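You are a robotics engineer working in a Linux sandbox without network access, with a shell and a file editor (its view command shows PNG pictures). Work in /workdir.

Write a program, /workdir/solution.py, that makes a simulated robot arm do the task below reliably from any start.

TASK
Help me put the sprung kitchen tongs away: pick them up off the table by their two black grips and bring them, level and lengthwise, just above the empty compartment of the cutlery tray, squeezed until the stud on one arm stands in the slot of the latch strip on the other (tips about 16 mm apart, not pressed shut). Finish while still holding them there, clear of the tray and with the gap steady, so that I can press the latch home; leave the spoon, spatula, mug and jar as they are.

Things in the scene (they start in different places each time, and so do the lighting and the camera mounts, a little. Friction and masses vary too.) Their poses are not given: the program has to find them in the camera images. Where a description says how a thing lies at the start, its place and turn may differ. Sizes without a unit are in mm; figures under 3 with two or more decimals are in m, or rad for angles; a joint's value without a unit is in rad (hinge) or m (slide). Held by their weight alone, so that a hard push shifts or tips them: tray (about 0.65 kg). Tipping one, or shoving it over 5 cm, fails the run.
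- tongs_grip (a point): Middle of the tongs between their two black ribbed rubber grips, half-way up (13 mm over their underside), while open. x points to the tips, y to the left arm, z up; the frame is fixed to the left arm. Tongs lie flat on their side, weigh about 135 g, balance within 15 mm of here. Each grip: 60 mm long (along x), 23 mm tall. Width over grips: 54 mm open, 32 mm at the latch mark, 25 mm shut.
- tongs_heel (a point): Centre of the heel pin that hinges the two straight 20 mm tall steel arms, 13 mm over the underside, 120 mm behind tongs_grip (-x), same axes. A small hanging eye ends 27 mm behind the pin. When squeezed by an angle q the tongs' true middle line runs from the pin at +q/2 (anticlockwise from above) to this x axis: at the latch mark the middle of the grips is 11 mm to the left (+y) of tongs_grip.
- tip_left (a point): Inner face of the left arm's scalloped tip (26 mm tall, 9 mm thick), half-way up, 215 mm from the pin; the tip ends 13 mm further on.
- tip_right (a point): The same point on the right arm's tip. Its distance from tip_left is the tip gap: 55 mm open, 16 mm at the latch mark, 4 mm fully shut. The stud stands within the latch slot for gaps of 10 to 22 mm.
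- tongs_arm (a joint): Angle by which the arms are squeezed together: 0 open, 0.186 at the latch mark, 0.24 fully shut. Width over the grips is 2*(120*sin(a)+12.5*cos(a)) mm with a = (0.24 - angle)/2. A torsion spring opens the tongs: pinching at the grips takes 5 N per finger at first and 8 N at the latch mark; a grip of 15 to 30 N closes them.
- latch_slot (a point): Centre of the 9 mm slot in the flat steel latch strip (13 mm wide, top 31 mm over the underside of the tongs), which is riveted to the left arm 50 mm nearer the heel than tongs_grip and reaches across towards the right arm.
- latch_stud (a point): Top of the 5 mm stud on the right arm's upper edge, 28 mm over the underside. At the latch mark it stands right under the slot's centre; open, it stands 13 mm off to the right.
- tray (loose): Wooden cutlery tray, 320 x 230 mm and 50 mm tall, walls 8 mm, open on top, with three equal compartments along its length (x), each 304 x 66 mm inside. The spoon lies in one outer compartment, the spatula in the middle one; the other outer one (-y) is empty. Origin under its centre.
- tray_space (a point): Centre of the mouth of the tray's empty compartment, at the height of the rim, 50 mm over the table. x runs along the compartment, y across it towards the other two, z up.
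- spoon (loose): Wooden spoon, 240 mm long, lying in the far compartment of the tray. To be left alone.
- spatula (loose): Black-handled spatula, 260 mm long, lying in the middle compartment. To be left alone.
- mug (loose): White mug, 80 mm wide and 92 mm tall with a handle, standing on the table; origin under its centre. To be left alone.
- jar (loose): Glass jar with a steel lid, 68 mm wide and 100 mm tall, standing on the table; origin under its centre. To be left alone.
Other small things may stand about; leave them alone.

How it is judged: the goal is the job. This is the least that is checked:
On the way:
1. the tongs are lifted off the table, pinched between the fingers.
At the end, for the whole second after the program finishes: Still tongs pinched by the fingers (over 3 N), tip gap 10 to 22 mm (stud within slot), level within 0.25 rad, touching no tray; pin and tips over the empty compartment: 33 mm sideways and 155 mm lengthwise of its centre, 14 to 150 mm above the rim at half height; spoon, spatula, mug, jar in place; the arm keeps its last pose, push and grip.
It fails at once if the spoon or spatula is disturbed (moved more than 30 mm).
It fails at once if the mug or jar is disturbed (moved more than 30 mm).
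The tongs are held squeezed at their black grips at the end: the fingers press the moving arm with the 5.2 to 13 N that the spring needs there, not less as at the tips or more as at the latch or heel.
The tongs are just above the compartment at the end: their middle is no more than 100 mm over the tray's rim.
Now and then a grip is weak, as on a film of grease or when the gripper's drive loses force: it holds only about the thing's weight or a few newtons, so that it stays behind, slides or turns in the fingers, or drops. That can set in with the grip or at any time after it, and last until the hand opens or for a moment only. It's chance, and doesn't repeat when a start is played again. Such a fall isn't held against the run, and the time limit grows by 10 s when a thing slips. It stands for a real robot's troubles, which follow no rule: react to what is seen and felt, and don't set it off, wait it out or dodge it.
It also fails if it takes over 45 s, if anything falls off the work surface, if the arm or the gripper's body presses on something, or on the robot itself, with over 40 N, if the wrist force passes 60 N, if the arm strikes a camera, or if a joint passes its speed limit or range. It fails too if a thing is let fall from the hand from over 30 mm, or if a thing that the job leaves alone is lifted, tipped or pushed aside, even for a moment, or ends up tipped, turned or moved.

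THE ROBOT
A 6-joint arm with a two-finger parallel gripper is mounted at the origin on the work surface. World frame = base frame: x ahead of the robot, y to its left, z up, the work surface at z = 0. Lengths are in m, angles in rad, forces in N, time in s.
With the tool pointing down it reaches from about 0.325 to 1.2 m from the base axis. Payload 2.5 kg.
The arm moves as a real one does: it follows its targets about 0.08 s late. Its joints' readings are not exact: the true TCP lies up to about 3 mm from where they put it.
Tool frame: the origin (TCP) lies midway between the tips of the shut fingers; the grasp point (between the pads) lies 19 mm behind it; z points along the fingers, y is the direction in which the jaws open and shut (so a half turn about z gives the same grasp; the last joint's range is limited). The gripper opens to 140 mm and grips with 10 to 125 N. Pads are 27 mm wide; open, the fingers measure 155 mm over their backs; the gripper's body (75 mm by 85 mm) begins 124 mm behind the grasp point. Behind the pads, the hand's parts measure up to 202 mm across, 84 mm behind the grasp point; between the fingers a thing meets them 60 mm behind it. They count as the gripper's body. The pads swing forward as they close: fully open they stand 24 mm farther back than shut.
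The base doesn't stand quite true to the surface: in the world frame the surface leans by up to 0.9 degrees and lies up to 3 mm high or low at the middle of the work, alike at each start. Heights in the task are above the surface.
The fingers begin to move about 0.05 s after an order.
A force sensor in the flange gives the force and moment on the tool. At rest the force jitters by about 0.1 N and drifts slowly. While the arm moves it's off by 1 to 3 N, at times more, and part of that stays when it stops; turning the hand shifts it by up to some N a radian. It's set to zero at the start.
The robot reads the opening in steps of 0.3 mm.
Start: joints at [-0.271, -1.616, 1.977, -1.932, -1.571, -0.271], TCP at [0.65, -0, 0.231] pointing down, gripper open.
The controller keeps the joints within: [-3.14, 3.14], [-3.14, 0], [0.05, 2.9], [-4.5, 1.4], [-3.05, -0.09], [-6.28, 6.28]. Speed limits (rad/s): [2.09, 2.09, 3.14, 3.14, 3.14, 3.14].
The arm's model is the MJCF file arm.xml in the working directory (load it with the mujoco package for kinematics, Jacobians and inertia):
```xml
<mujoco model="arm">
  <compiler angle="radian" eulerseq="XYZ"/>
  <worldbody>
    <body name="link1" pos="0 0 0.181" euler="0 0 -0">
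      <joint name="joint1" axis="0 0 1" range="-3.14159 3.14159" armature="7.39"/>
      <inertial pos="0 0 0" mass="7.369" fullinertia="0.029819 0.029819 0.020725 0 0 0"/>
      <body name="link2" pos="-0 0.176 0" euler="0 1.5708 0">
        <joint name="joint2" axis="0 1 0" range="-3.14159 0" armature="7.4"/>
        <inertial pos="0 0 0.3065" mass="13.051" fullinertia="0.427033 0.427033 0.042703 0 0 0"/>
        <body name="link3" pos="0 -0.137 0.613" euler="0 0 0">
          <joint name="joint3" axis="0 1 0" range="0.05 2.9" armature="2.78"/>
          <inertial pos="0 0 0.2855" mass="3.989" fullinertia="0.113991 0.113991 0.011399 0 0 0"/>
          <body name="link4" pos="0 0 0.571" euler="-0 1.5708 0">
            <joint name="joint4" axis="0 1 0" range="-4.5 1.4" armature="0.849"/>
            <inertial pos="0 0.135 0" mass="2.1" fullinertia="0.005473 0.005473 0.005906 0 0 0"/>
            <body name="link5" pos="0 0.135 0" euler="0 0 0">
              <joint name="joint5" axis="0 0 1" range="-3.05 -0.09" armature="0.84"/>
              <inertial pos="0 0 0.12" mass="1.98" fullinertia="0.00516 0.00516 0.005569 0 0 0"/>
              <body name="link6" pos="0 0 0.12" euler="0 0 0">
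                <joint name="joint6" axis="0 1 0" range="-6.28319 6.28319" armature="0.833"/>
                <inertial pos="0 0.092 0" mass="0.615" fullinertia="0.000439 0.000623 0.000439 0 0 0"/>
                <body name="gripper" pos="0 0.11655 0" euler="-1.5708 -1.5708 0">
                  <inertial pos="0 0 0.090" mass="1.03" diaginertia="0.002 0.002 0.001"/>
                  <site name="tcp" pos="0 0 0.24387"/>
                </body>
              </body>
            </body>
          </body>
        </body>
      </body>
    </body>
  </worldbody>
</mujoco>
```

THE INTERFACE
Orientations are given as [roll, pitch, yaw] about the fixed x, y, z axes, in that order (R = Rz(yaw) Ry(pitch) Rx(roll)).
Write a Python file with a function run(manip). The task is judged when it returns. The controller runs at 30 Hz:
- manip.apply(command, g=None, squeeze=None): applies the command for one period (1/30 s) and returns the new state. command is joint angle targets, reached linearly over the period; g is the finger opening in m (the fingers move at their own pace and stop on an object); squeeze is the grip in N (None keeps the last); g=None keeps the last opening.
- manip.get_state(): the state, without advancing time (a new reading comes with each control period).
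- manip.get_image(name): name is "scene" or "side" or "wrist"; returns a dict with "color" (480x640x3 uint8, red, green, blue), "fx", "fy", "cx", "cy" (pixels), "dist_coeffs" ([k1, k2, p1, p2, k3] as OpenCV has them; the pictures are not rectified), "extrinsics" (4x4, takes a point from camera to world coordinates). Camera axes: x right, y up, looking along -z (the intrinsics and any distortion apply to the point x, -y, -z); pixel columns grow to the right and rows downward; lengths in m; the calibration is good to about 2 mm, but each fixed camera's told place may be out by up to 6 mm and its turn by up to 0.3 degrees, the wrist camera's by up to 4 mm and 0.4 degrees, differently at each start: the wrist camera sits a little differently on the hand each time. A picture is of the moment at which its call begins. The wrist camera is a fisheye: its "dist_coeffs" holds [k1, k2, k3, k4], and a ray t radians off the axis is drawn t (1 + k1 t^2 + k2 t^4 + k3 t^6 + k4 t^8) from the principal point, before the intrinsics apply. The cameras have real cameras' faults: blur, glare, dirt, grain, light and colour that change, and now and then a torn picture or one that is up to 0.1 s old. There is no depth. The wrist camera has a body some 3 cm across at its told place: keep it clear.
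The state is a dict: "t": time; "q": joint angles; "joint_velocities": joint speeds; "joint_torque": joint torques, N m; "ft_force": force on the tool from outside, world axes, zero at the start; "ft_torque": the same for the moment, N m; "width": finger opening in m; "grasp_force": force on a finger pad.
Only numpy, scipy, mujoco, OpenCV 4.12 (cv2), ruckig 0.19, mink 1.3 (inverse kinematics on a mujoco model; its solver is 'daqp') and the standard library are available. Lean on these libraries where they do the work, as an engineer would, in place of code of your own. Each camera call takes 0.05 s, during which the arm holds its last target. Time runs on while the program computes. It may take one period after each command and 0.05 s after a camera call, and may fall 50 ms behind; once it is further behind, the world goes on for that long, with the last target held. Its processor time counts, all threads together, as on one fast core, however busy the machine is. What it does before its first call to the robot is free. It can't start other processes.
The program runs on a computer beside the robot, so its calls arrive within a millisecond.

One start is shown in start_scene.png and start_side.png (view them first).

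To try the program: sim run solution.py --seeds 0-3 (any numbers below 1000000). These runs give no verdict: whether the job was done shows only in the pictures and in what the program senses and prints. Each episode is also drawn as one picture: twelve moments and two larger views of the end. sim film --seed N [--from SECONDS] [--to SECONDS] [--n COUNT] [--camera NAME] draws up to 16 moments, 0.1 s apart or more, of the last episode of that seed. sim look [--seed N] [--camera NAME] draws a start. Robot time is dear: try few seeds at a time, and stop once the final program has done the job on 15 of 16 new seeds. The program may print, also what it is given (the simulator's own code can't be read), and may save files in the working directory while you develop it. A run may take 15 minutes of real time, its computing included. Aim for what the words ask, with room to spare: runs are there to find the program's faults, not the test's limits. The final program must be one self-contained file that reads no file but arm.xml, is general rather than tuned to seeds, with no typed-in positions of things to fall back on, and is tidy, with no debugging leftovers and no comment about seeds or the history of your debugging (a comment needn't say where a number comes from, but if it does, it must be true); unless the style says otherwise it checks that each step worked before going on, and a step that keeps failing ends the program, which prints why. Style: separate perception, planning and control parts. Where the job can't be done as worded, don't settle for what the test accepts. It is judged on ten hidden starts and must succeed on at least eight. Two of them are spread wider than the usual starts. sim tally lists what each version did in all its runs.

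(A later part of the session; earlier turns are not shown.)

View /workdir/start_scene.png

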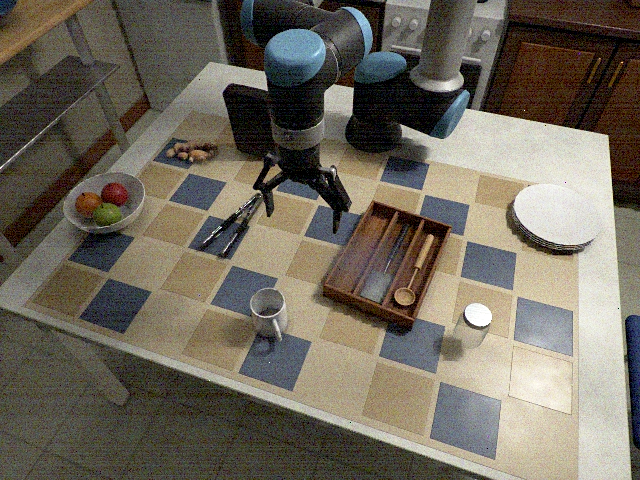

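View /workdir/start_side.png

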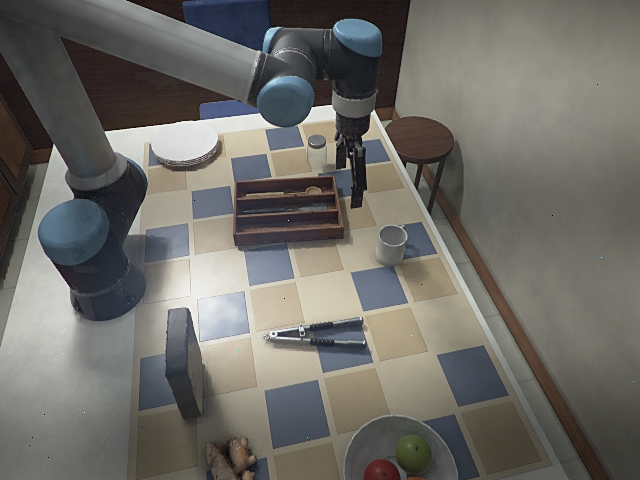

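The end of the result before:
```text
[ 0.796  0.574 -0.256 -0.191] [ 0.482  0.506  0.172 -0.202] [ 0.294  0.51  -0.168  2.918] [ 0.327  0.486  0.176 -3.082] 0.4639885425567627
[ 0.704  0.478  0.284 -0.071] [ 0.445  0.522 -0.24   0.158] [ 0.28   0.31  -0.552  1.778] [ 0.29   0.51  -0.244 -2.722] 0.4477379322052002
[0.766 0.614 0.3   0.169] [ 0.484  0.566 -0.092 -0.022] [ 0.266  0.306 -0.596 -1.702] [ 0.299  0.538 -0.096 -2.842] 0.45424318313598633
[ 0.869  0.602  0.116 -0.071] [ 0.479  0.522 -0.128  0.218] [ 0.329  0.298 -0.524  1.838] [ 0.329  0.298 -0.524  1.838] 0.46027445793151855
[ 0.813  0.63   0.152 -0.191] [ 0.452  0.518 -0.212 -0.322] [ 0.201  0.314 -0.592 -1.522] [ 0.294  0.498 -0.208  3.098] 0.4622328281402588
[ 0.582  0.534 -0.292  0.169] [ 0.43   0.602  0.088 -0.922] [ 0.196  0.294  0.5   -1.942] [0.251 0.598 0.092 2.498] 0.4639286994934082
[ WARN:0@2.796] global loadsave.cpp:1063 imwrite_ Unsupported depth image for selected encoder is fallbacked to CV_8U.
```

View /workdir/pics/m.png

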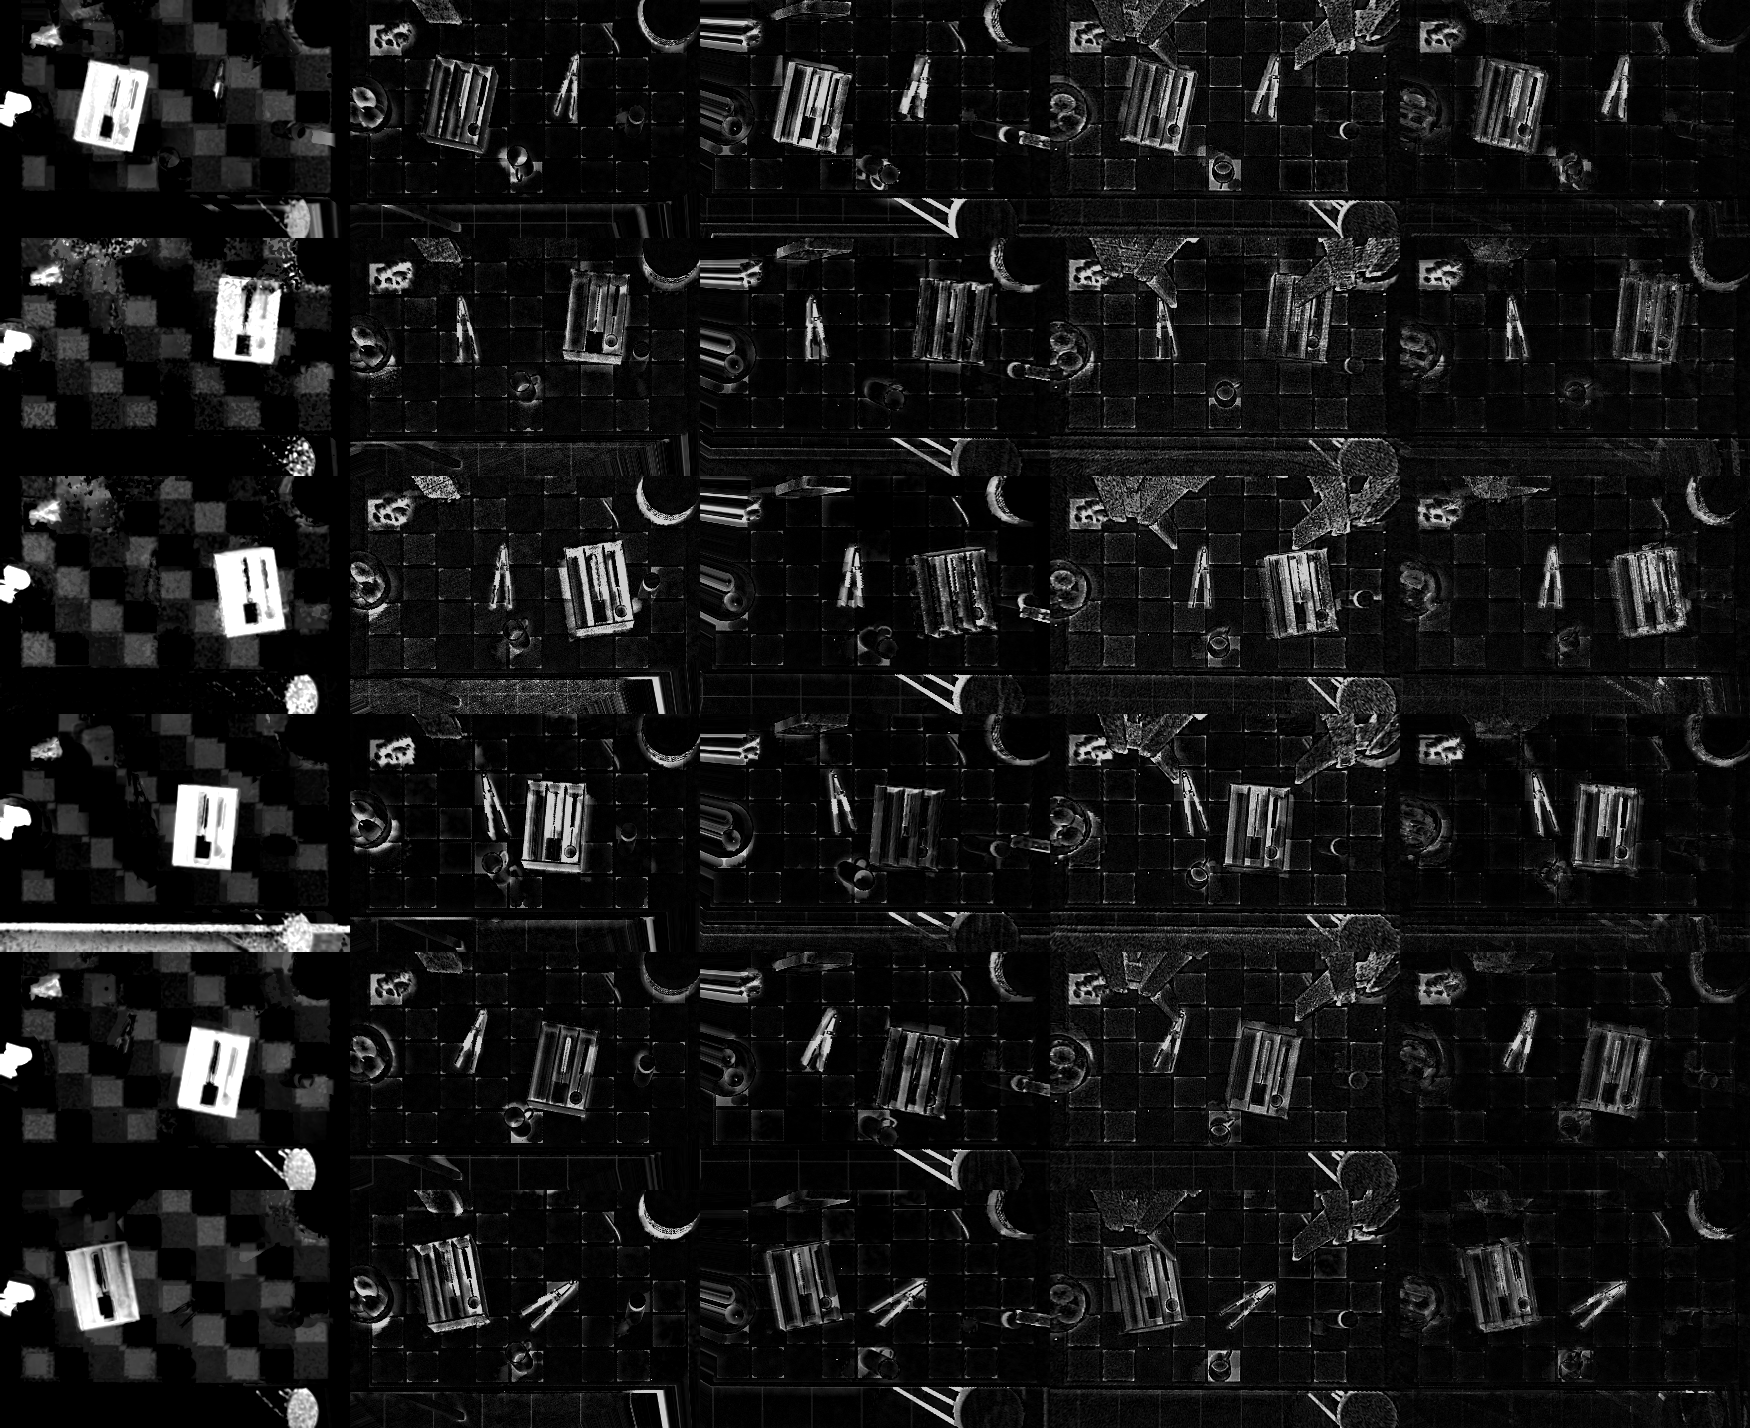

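```bash
cd /workdir; sed '/^if __name__/,$d' p1.py > exp.py; cat >> exp.py <<'E'
import mujoco, mink, pickle, os
from ruckig import Ruckig, InputParameter, Trajectory
m=mujoco.MjModel.from_xml_path('arm.xml'); cfg=mink.Configuration(m); task=mink.FrameTask('tcp','site',1.,1.)
def ik(p):
    task.set_target(mink.SE3.from_rotation_and_translation(mink.SO3.from_rpy_radians(np.pi,0,p[3]),np.array(p[:3])))
    for _ in range(3): cfg.integrate_inplace(mink.solve_ik(cfg,[task],1.,'daqp',1e-9),1.)
    return cfg.q.copy()
def run(manip):
    s=manip.get_state(); cfg.update(s['q']); cur=np.r_[cfg.get_transform_frame_to_world('tcp','site').translation(),0]
    log=[]; out={}; st={'tag':''}
    def step(p,g=None,sq=None):
        cur[:]=p; s=manip.apply(ik(p),g,sq); log.append((st['tag'],cur.copy(),g,s)); return s
    def move(p,g=None):
        i=InputParameter(4); i.current_position=list(cur); i.target_position=list(p); i.max_velocity=[.4,.4,.3,1.2]; i.max_acceleration=[1,1,1,3]; i.max_jerk=[6,6,6,20]
        tr=Trajectory(4); Ruckig(4).calculate(i,tr)
        for t in np.arange(1/30,tr.duration+1/30,1/30): step(tr.at_time(min(t,tr.duration))[0],g)
        for _ in range(9): step(cur)
    def snap(k):
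        out[k]={n:[manip.get_image(n) for _ in range(3)] for n in('scene','side','wrist')}; out[k]['s']=manip.get_state(); out[k]['p']=cur.copy()
    move([.48,0,.45,0]); snap('survey')
    V=[View(out['survey'][k][0]) for k in('scene','side','wrist')]
    a=search(np.median([wood(v) for v in V],0),tray_t,.26,np.arange(-np.pi/2,np.pi/2,.06))[0,1:]
    b=search(np.median([thin(v) for v in V],0),tongs_t,.18,np.arange(-np.pi,np.pi,.06))[0,1:]
    out['tray']=a; out['tongs']=b
    c=b[:2]+rot2(b[2])@[-.06,.02]
    move([*c,.12,b[2]],.14); snap('hover')
    move([*b[:2],.025,b[2]],.09); st['tag']='touch'
    f0=np.mean([l[3]['ft_force'] for l in log[-5:]],0)
    while cur[2]>-.03:
        s=step(cur-[0,0,.0005,0])
        if s['ft_force'][2]-f0[2]>3: break
    z=cur[2]
    for _ in range(5): step(cur+[0,0,.0005,0])
    st['tag']='up'; move([*b[:2],z+.011,b[2]]); snap('around'); st['tag']='close'
    for g in np.r_[np.linspace(.09,.056,12),np.linspace(.056,.0325,30),[.0325]*15]: step(cur,g,20)
    snap('closed'); st['tag']='lift'; move(cur+[0,0,.12,0]); snap('lift'); st['tag']='carry'
    c=a[:2]+rot2(a[2])@[.02,-.074]
    move([*c,cur[2],a[2]]);  st['tag']='down'; move([*c,.08,a[2]]); snap('end')
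    out['log']=log
    pickle.dump(out,open(f'data/e{len(os.listdir("data"))}.pkl','wb'))
E
sim run exp.py --seeds 10-11; ls data; cat > l.py <<'E'
import pickle,sys,numpy as np
o=pickle.load(open(sys.argv[1],'rb'))
np.set_printoptions(suppress=True,linewidth=200)
for i,(tag,p,g,s) in enumerate(o['log']):
    if tag and (i%3==0 or (tag=='touch' and p[2]<0) or tag=='up'and 0): print(tag,round(s['t'],2),round(p[2],4),g and round(g,4),round(s['width'],4),round(s['grasp_force'],2),s['ft_force'].round(2),s['ft_torque'].round(3))
E
python l.py data/e6.pkl
```

```text
seed 10: ran (17.83 s, 0.67 s of it while the program computed)
  peaks (forces smoothed over 0.04 s; joint_speed as a share of its limit): {'wrist_N': 37.55, 'joint_speed': 0.36}
seed 11: ran (18.07 s, 0.67 s of it while the program computed)
  peaks (forces smoothed over 0.04 s; joint_speed as a share of its limit): {'wrist_N': 33.82, 'joint_speed': 0.35}
seed 10 drawn, picture: /workdir/pics/film_8_10.png
seed 11 drawn, picture: /workdir/pics/film_8_11.png
2 run
c0.pkl
c1.pkl
c2.pkl
c3.pkl
c4.pkl
c5.pkl
e6.pkl
e7.pkl
touch 6.02 0.0245 None 0.09 0.0 [-0.47  0.26  0.1 ] [-0.004  0.005 -0.027]
touch 6.12 0.023 None 0.09 0.0 [-0.42  0.14 -0.15] [-0.001 -0.007 -0.017]
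touch 6.22 0.0215 None 0.09 0.0 [-0.85  0.32 -0.01] [-0.01  -0.01  -0.024]
touch 6.32 0.02 None 0.09 0.0 [ 0.03 -0.1  -0.1 ] [-0.01   0.003 -0.011]
touch 6.42 0.0185 None 0.09 0.0 [-0.44  0.26  0.13] [-0.015  0.009 -0.018]
touch 6.52 0.017 None 0.09 0.0 [-0.37 -0.07  0.54] [-0.024  0.03  -0.016]
touch 6.62 0.0155 None 0.09 0.0 [-0.25 -0.18  0.53] [-0.015  0.021  0.015]
touch 6.72 0.014 None 0.09 0.0 [-0.25 -0.18  0.44] [-0.013  0.009  0.021]
touch 6.82 0.0125 None 0.09 0.0 [-0.08  0.1   0.17] [-0.018  0.009 -0.007]
touch 6.92 0.011 None 0.09 0.0 [ 0.32 -0.02  0.27] [-0.023  0.008  0.003]
touch 7.02 0.0095 None 0.09 0.0 [-0.32  0.02  0.53] [-0.008  0.015 -0.004]
touch 7.12 0.008 None 0.09 0.0 [-0.23 -0.48  0.49] [-0.002  0.003  0.004]
touch 7.22 0.0065 None 0.09 0.0 [ 0.16  0.   -0.33] [-0.014  0.014 -0.001]
touch 7.32 0.005 None 0.09 0.0 [ 0.02 -0.1   0.81] [-0.027  0.017 -0.003]
touch 7.42 0.0035 None 0.09 0.0 [-0.19 -0.07  0.71] [-0.029  0.018 -0.009]
touch 7.52 0.002 None 0.09 0.0 [-0.59 -0.34  1.15] [-0.003  0.006 -0.   ]
touch 7.62 0.0005 None 0.09 0.0 [-0.75 -0.14  0.23] [-0.005 -0.003 -0.022]
touch 7.68 -0.0005 None 0.09 0.0 [ 0.19 -0.2   0.25] [-0.014  0.004  0.004]
touch 7.72 -0.001 None 0.09 0.0 [ 0.14 -0.37  0.44] [0.001 0.006 0.006]
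touch 7.75 -0.0015 None 0.09 0.0 [ 0.42 -0.42  0.38] [-0.001  0.018  0.013]
touch 7.78 -0.002 None 0.09 0.0 [0.02 0.17 0.27] [-0.008  0.005  0.01 ]
touch 7.82 -0.0025 None 0.09 0.0 [ 0.05 -0.13  0.06] [ 0.007 -0.01  -0.011]
touch 7.85 -0.003 None 0.09 0.0 [-0.21  0.05  0.19] [-0.006  0.002 -0.003]
touch 7.88 -0.0035 None 0.09 0.0 [-0.64 -0.53  0.68] [-0.     0.008 -0.001]
touch 7.92 -0.004 None 0.09 0.0 [-0.39 -0.3   0.76] [-0.015  0.009 -0.003]
touch 7.95 -0.0045 None 0.09 0.0 [-0.41  0.34  0.57] [-0.022  0.016 -0.012]
touch 7.98 -0.005 None 0.09 0.0 [-0.47 -0.37  0.51] [-0.009  0.007 -0.01 ]
touch 8.02 -0.0055 None 0.09 0.0 [-0.25 -0.1   0.32] [-0.021  0.008  0.   ]
touch 8.05 -0.006 None 0.09 0.0 [-0.48 -0.07  0.63] [-0.016  0.02   0.008]
touch 8.08 -0.0065 None 0.09 0.0 [ 0.   -0.14  0.47] [-0.011  0.012 -0.005]
touch 8.12 -0.007 None 0.09 10.43 [-3.88  3.75 19.22] [1.979 1.011 0.121]
touch 8.15 -0.0065 None 0.09 23.12 [-16.45  10.51  46.15] [5.731 5.59  0.802]
touch 8.18 -0.006 None 0.09 18.38 [-14.82   9.75  37.53] [4.954 5.122 0.732]
touch 8.22 -0.0055 None 0.09 6.32 [-7.04  3.91 13.11] [1.925 2.207 0.308]
touch 8.25 -0.005 None 0.09 0.0 [-0.65  0.22  0.06] [-0.008  0.01  -0.007]
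touch 8.28 -0.0045 None 0.09 0.0 [-0.23  0.15  0.46] [-0.019  0.016 -0.003]
up 8.32 -0.0045 None 0.09 0.0 [0.31 0.17 0.92] [-0.014  0.051  0.   ]
up 8.42 -0.0023 None 0.09 0.0 [-0.35  0.27 -0.34] [-0.02   0.    -0.008]
up 8.52 0.0022 None 0.09 0.0 [-0.15  0.01 -0.66] [ 0.019 -0.015  0.001]
up 8.62 0.004 None 0.09 0.0 [-0.46 -0.14  1.14] [-0.01   0.001 -0.009]
up 8.72 0.004 None 0.09 0.0 [-0.48  0.21 -0.25] [-0.001  0.001 -0.015]
up 8.82 0.004 None 0.09 0.0 [-0.51 -0.23 -0.32] [ 0.002 -0.024 -0.005]
up 8.92 0.004 None 0.09 0.0 [-0.76 -0.16 -0.32] [ 0.007 -0.018 -0.015]
close 9.47 0.004 0.0869 0.09 0.0 [-0.83 -0.13 -0.26] [ 0.004 -0.016 -0.016]
close 9.57 0.004 0.0776 0.082 0.0 [-0.42 -0.56 -0.35] [ 0.004 -0.027 -0.008]
close 9.67 0.004 0.0684 0.0729 0.0 [-0.43 -0.13 -0.28] [ 0.004 -0.021 -0.005]
close 9.77 0.004 0.0591 0.0634 0.52 [-0.77 -1.01  0.32] [-0.351 -0.    -0.02 ]
close 9.87 0.004 0.0552 0.0561 0.54 [-0.77 -0.36  0.38] [-0.088  0.001 -0.021]
close 9.97 0.004 0.0528 0.054 5.2 [-0.52  0.21  4.91] [ 0.207 -0.024  0.045]
close 10.07 0.004 0.0503 0.0515 5.84 [-0.69  0.72  8.15] [ 0.289 -0.05   0.07 ]
close 10.17 0.004 0.0479 0.0491 6.25 [-0.63 -0.22  9.08] [ 0.103 -0.118  0.074]
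close 10.27 0.004 0.0455 0.047 6.84 [-0.54  0.12 11.12] [ 0.052 -0.105  0.053]
close 10.37 0.004 0.043 0.0445 7.41 [ 0.17  1.32 11.72] [ 0.419 -0.179  0.024]
close 10.47 0.004 0.0406 0.0421 8.15 [-0.45  2.29 14.21] [ 0.833 -0.189 -0.013]
close 10.57 0.004 0.0382 0.0396 8.45 [ 0.57  1.42 11.58] [ 0.367 -0.447 -0.048]
close 10.67 0.004 0.0357 0.0372 9.2 [-0.55  1.56 13.75] [ 0.442 -0.162 -0.03 ]
close 10.77 0.004 0.0333 0.0348 9.54 [-0.21  1.25 13.87] [ 0.35  -0.181 -0.045]
close 10.87 0.004 0.0325 0.0329 9.7 [-0.12  1.67 14.33] [ 0.62  -0.167 -0.087]
close 10.97 0.004 0.0325 0.0329 9.7 [ 0.06  1.84 13.96] [ 0.572 -0.185 -0.079]
close 11.07 0.004 0.0325 0.0329 9.7 [-0.09  1.64 13.85] [ 0.582 -0.178 -0.083]
close 11.17 0.004 0.0325 0.0329 9.7 [ 0.15  1.88 13.94] [ 0.582 -0.194 -0.071]
close 11.27 0.004 0.0325 0.0329 9.7 [ 0.01  1.6  14.04] [ 0.58  -0.177 -0.074]
lift 11.82 0.0043 None 0.0329 9.51 [ 0.71  1.59 12.46] [ 0.484 -0.376 -0.071]
lift 11.92 0.0086 None 0.0329 8.02 [-0.73  0.35 -2.95] [ 0.03   0.006 -0.026]
lift 12.02 0.022 None 0.0329 8.02 [ 0.04  0.35 -3.49] [ 0.008 -0.037 -0.005]
lift 12.12 0.0445 None 0.0329 8.02 [ 0.19  0.46 -2.74] [-0.003 -0.022 -0.019]
lift 12.22 0.0714 None 0.0329 8.03 [ 0.91 -1.31 -2.13] [ 0.014 -0.02   0.01 ]
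lift 12.32 0.0966 None 0.0329 8.03 [-0.27 -1.19 -1.81] [ 0.013 -0.029  0.009]
lift 12.42 0.1145 None 0.0329 8.03 [-0.04 -0.34  0.18] [ 0.013 -0.004  0.013]
lift 12.52 0.1226 None 0.0329 8.04 [-0.4  -0.16 -0.  ] [ 0.009 -0.022 -0.012]
lift 12.62 0.124 None 0.0329 8.03 [ 0.14 -0.36 -1.07] [ 0.013 -0.016  0.01 ]
lift 12.72 0.124 None 0.0329 8.03 [ 0.26  0.23 -1.57] [ 0.011 -0.011 -0.005]
lift 12.82 0.124 None 0.0329 8.02 [ 0.21 -0.15 -1.57] [ 0.007 -0.005  0.014]
lift 12.92 0.124 None 0.0329 8.02 [ 0.3  -0.13 -1.32] [ 0.002 -0.015  0.011]
carry 13.47 0.124 None 0.0329 8.02 [ 0.23 -0.47 -1.22] [-0.029  0.026  0.01 ]
carry 13.57 0.124 None 0.0329 8.02 [-1.63 -1.44 -1.43] [-0.184  0.175  0.007]
carry 13.67 0.124 None 0.0329 8.02 [-1.58 -1.93 -1.53] [-0.298  0.139 -0.016]
carry 13.77 0.124 None 0.0329 8.01 [-0.33 -2.38 -2.43] [-0.281  0.005  0.017]
carry 13.87 0.124 None 0.0329 8.01 [-0.46 -2.71 -1.45] [-0.285 -0.001  0.003]
carry 13.97 0.124 None 0.0329 8.02 [-1.47 -1.53 -1.77] [-0.116 -0.017  0.009]
carry 14.07 0.124 None 0.0329 8.03 [-0.62 -1.77 -1.67] [ 0.008 -0.     0.016]
carry 14.17 0.124 None 0.0329 8.03 [-0.71 -1.74 -1.53] [ 0.01  -0.021 -0.   ]
carry 14.27 0.124 None 0.0329 8.03 [-0.58 -0.2  -1.91] [ 0.067 -0.011  0.015]
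carry 14.37 0.124 None 0.0329 8.04 [-1.56  0.91 -1.39] [ 0.21  -0.022 -0.005]
carry 14.47 0.124 None 0.0329 8.05 [ 0.22  0.43 -1.66] [ 0.305 -0.014  0.016]
carry 14.57 0.124 None 0.0329 8.05 [ 0.06  1.49 -1.38] [ 0.328 -0.071 -0.002]
carry 14.67 0.124 None 0.0329 8.04 [ 0.76  1.18 -1.6 ] [ 0.299 -0.229 -0.008]
carry 14.77 0.124 None 0.0329 8.03 [-0.13  0.54 -1.92] [ 0.129 -0.128 -0.008]
carry 14.87 0.124 None 0.0329 8.02 [-0.29 -0.77 -1.93] [ 0.038 -0.036  0.003]
carry 14.97 0.124 None 0.0329 8.03 [-0.38 -0.27 -1.69] [ 0.023 -0.025 -0.016]
carry 15.07 0.124 None 0.0329 8.03 [-0.34 -0.29 -1.91] [ 0.02  -0.034 -0.001]
down 15.17 0.123 None 0.0329 8.03 [-0.26 -0.52 -1.59] [ 0.025 -0.018  0.007]
down 15.27 0.1162 None 0.0329 8.03 [-0.4  -0.13 -0.44] [0.007 0.008 0.008]
down 15.37 0.1032 None 0.0329 8.03 [ 0.02 -0.76  0.05] [ 0.006 -0.017 -0.001]
down 15.47 0.0897 None 0.0329 8.03 [-0.43 -0.31 -0.67] [ 0.005 -0.005  0.02 ]
down 15.57 0.0816 None 0.0329 8.02 [ 0.13 -0.51 -2.61] [ 0.014 -0.016  0.008]
down 15.67 0.08 None 0.0329 8.02 [-0.15 -0.47 -2.2 ] [0.022 0.002 0.005]
down 15.77 0.08 None 0.0329 8.03 [ 0.22 -0.64 -1.22] [ 0.013 -0.009  0.01 ]
down 15.87 0.08 None 0.0329 8.03 [-0.14 -0.76 -1.29] [ 0.026 -0.007  0.017]
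down 15.97 0.08 None 0.0329 8.03 [-0.49 -0.94 -1.23] [ 0.026 -0.004  0.003]
```

```bash
cd /workdir; python l.py data/e7.pkl | grep -E "touch|close" | tail -32; cat > v2.py <<'E'
import pickle,cv2,numpy as np
rows=[]
for f in('e6','e7'):
    o=pickle.load(open(f'data/{f}.pkl','rb')); r=[]
    for k in('hover','around','closed','end'):
        im=np.median([i['color'] for i in o[k]['wrist']],0).astype('u1')[130:350,240:360,::-1]
        r.append(cv2.resize(im,None,fx=4,fy=4,interpolation=cv2.INTER_CUBIC))
    rows.append(np.hstack(r))
cv2.imwrite('pics/m.png',np.vstack(rows))
E
python v2.py
```

View /workdir/pics/m.png

View /workdir/pics/film_8_10.png

```text
touch 7.88 -0.0035 None 0.09 0.0 [-0.67  0.11  0.64] [-0.011 -0.004  0.003]
touch 7.91 -0.004 None 0.09 0.0 [-0.87 -0.24  0.59] [-0.005 -0.012 -0.002]
touch 7.94 -0.0045 None 0.09 0.0 [-1.04  0.37  0.53] [-0.009 -0.011 -0.003]
touch 7.97 -0.005 None 0.09 0.0 [-1.17  0.26  0.82] [ 0.005 -0.015 -0.002]
touch 8.01 -0.0055 None 0.09 0.0 [-1.11 -0.12  0.56] [-0.004 -0.008  0.005]
touch 8.04 -0.006 None 0.09 0.0 [-0.7   0.28  0.84] [-0.012 -0.016 -0.007]
touch 8.07 -0.0065 None 0.09 0.0 [-0.82  0.05  0.51] [-0.003 -0.016  0.004]
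touch 8.11 -0.007 None 0.09 8.43 [-2.67  3.11 16.06] [1.62  0.324 0.129]
touch 8.14 -0.0065 None 0.09 20.07 [-14.86  10.2   40.24] [5.306 4.226 0.876]
touch 8.18 -0.006 None 0.09 16.54 [-14.49   8.53  33.91] [4.47  4.325 0.81 ]
touch 8.21 -0.0055 None 0.09 6.08 [-6.94  3.07 12.58] [1.668 2.043 0.347]
touch 8.24 -0.005 None 0.09 0.0 [-0.77 -0.27  0.21] [ 0.009  0.025 -0.002]
touch 8.28 -0.0045 None 0.09 0.0 [-0.23 -0.58  0.66] [-0.004 -0.003 -0.002]
close 9.46 0.004 0.0869 0.09 0.0 [-1.25 -0.07 -0.02] [ 0.005  0.002 -0.01 ]
close 9.56 0.004 0.0776 0.082 0.0 [-0.95  0.19 -0.53] [-0.017 -0.006  0.002]
close 9.66 0.004 0.0684 0.0729 0.0 [-0.77  0.18 -0.03] [ 0.008 -0.004 -0.003]
close 9.76 0.004 0.0591 0.0634 0.0 [-1.29  0.13 -0.5 ] [-0.001 -0.007 -0.005]
close 9.86 0.004 0.0552 0.0564 4.58 [-1.88  0.75  3.44] [ 0.024  0.12  -0.006]
close 9.96 0.004 0.0528 0.054 5.2 [-1.66  0.31  5.96] [-0.048  0.059  0.002]
close 10.06 0.004 0.0503 0.0515 5.78 [-1.77  0.55  8.39] [-0.043  0.065  0.017]
close 10.16 0.004 0.0479 0.0491 6.35 [-1.7   0.35 11.58] [-0.056  0.066  0.035]
close 10.26 0.004 0.0455 0.047 6.82 [-0.64  1.22 12.95] [ 0.225 -0.173  0.056]
close 10.36 0.004 0.043 0.0445 7.3 [-0.17  1.32 14.62] [ 0.31  -0.266  0.074]
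close 10.46 0.004 0.0406 0.0421 7.66 [-0.58  0.53 14.64] [-0.103 -0.173  0.05 ]
close 10.56 0.004 0.0382 0.0396 8.01 [-0.78 -0.15 15.14] [-0.269 -0.027  0.046]
close 10.66 0.004 0.0357 0.0372 8.42 [ 0.05  0.91 15.28] [ 0.166 -0.412  0.051]
close 10.76 0.004 0.0333 0.0348 8.83 [-0.68 -0.01 16.72] [-0.122 -0.174  0.054]
close 10.86 0.004 0.0325 0.0329 9.21 [-0.67  0.15 17.09] [ 0.044 -0.117  0.047]
close 10.96 0.004 0.0325 0.0329 9.2 [-0.66  0.13 16.96] [ 0.025 -0.161  0.041]
close 11.06 0.004 0.0325 0.0329 9.2 [-0.63  0.09 16.78] [ 0.016 -0.161  0.05 ]
close 11.16 0.004 0.0325 0.0329 9.2 [-0.4   0.25 17.36] [ 0.017 -0.171  0.052]
close 11.26 0.004 0.0325 0.0329 9.2 [-0.17  0.09 17.04] [ 0.026 -0.165  0.055]
```

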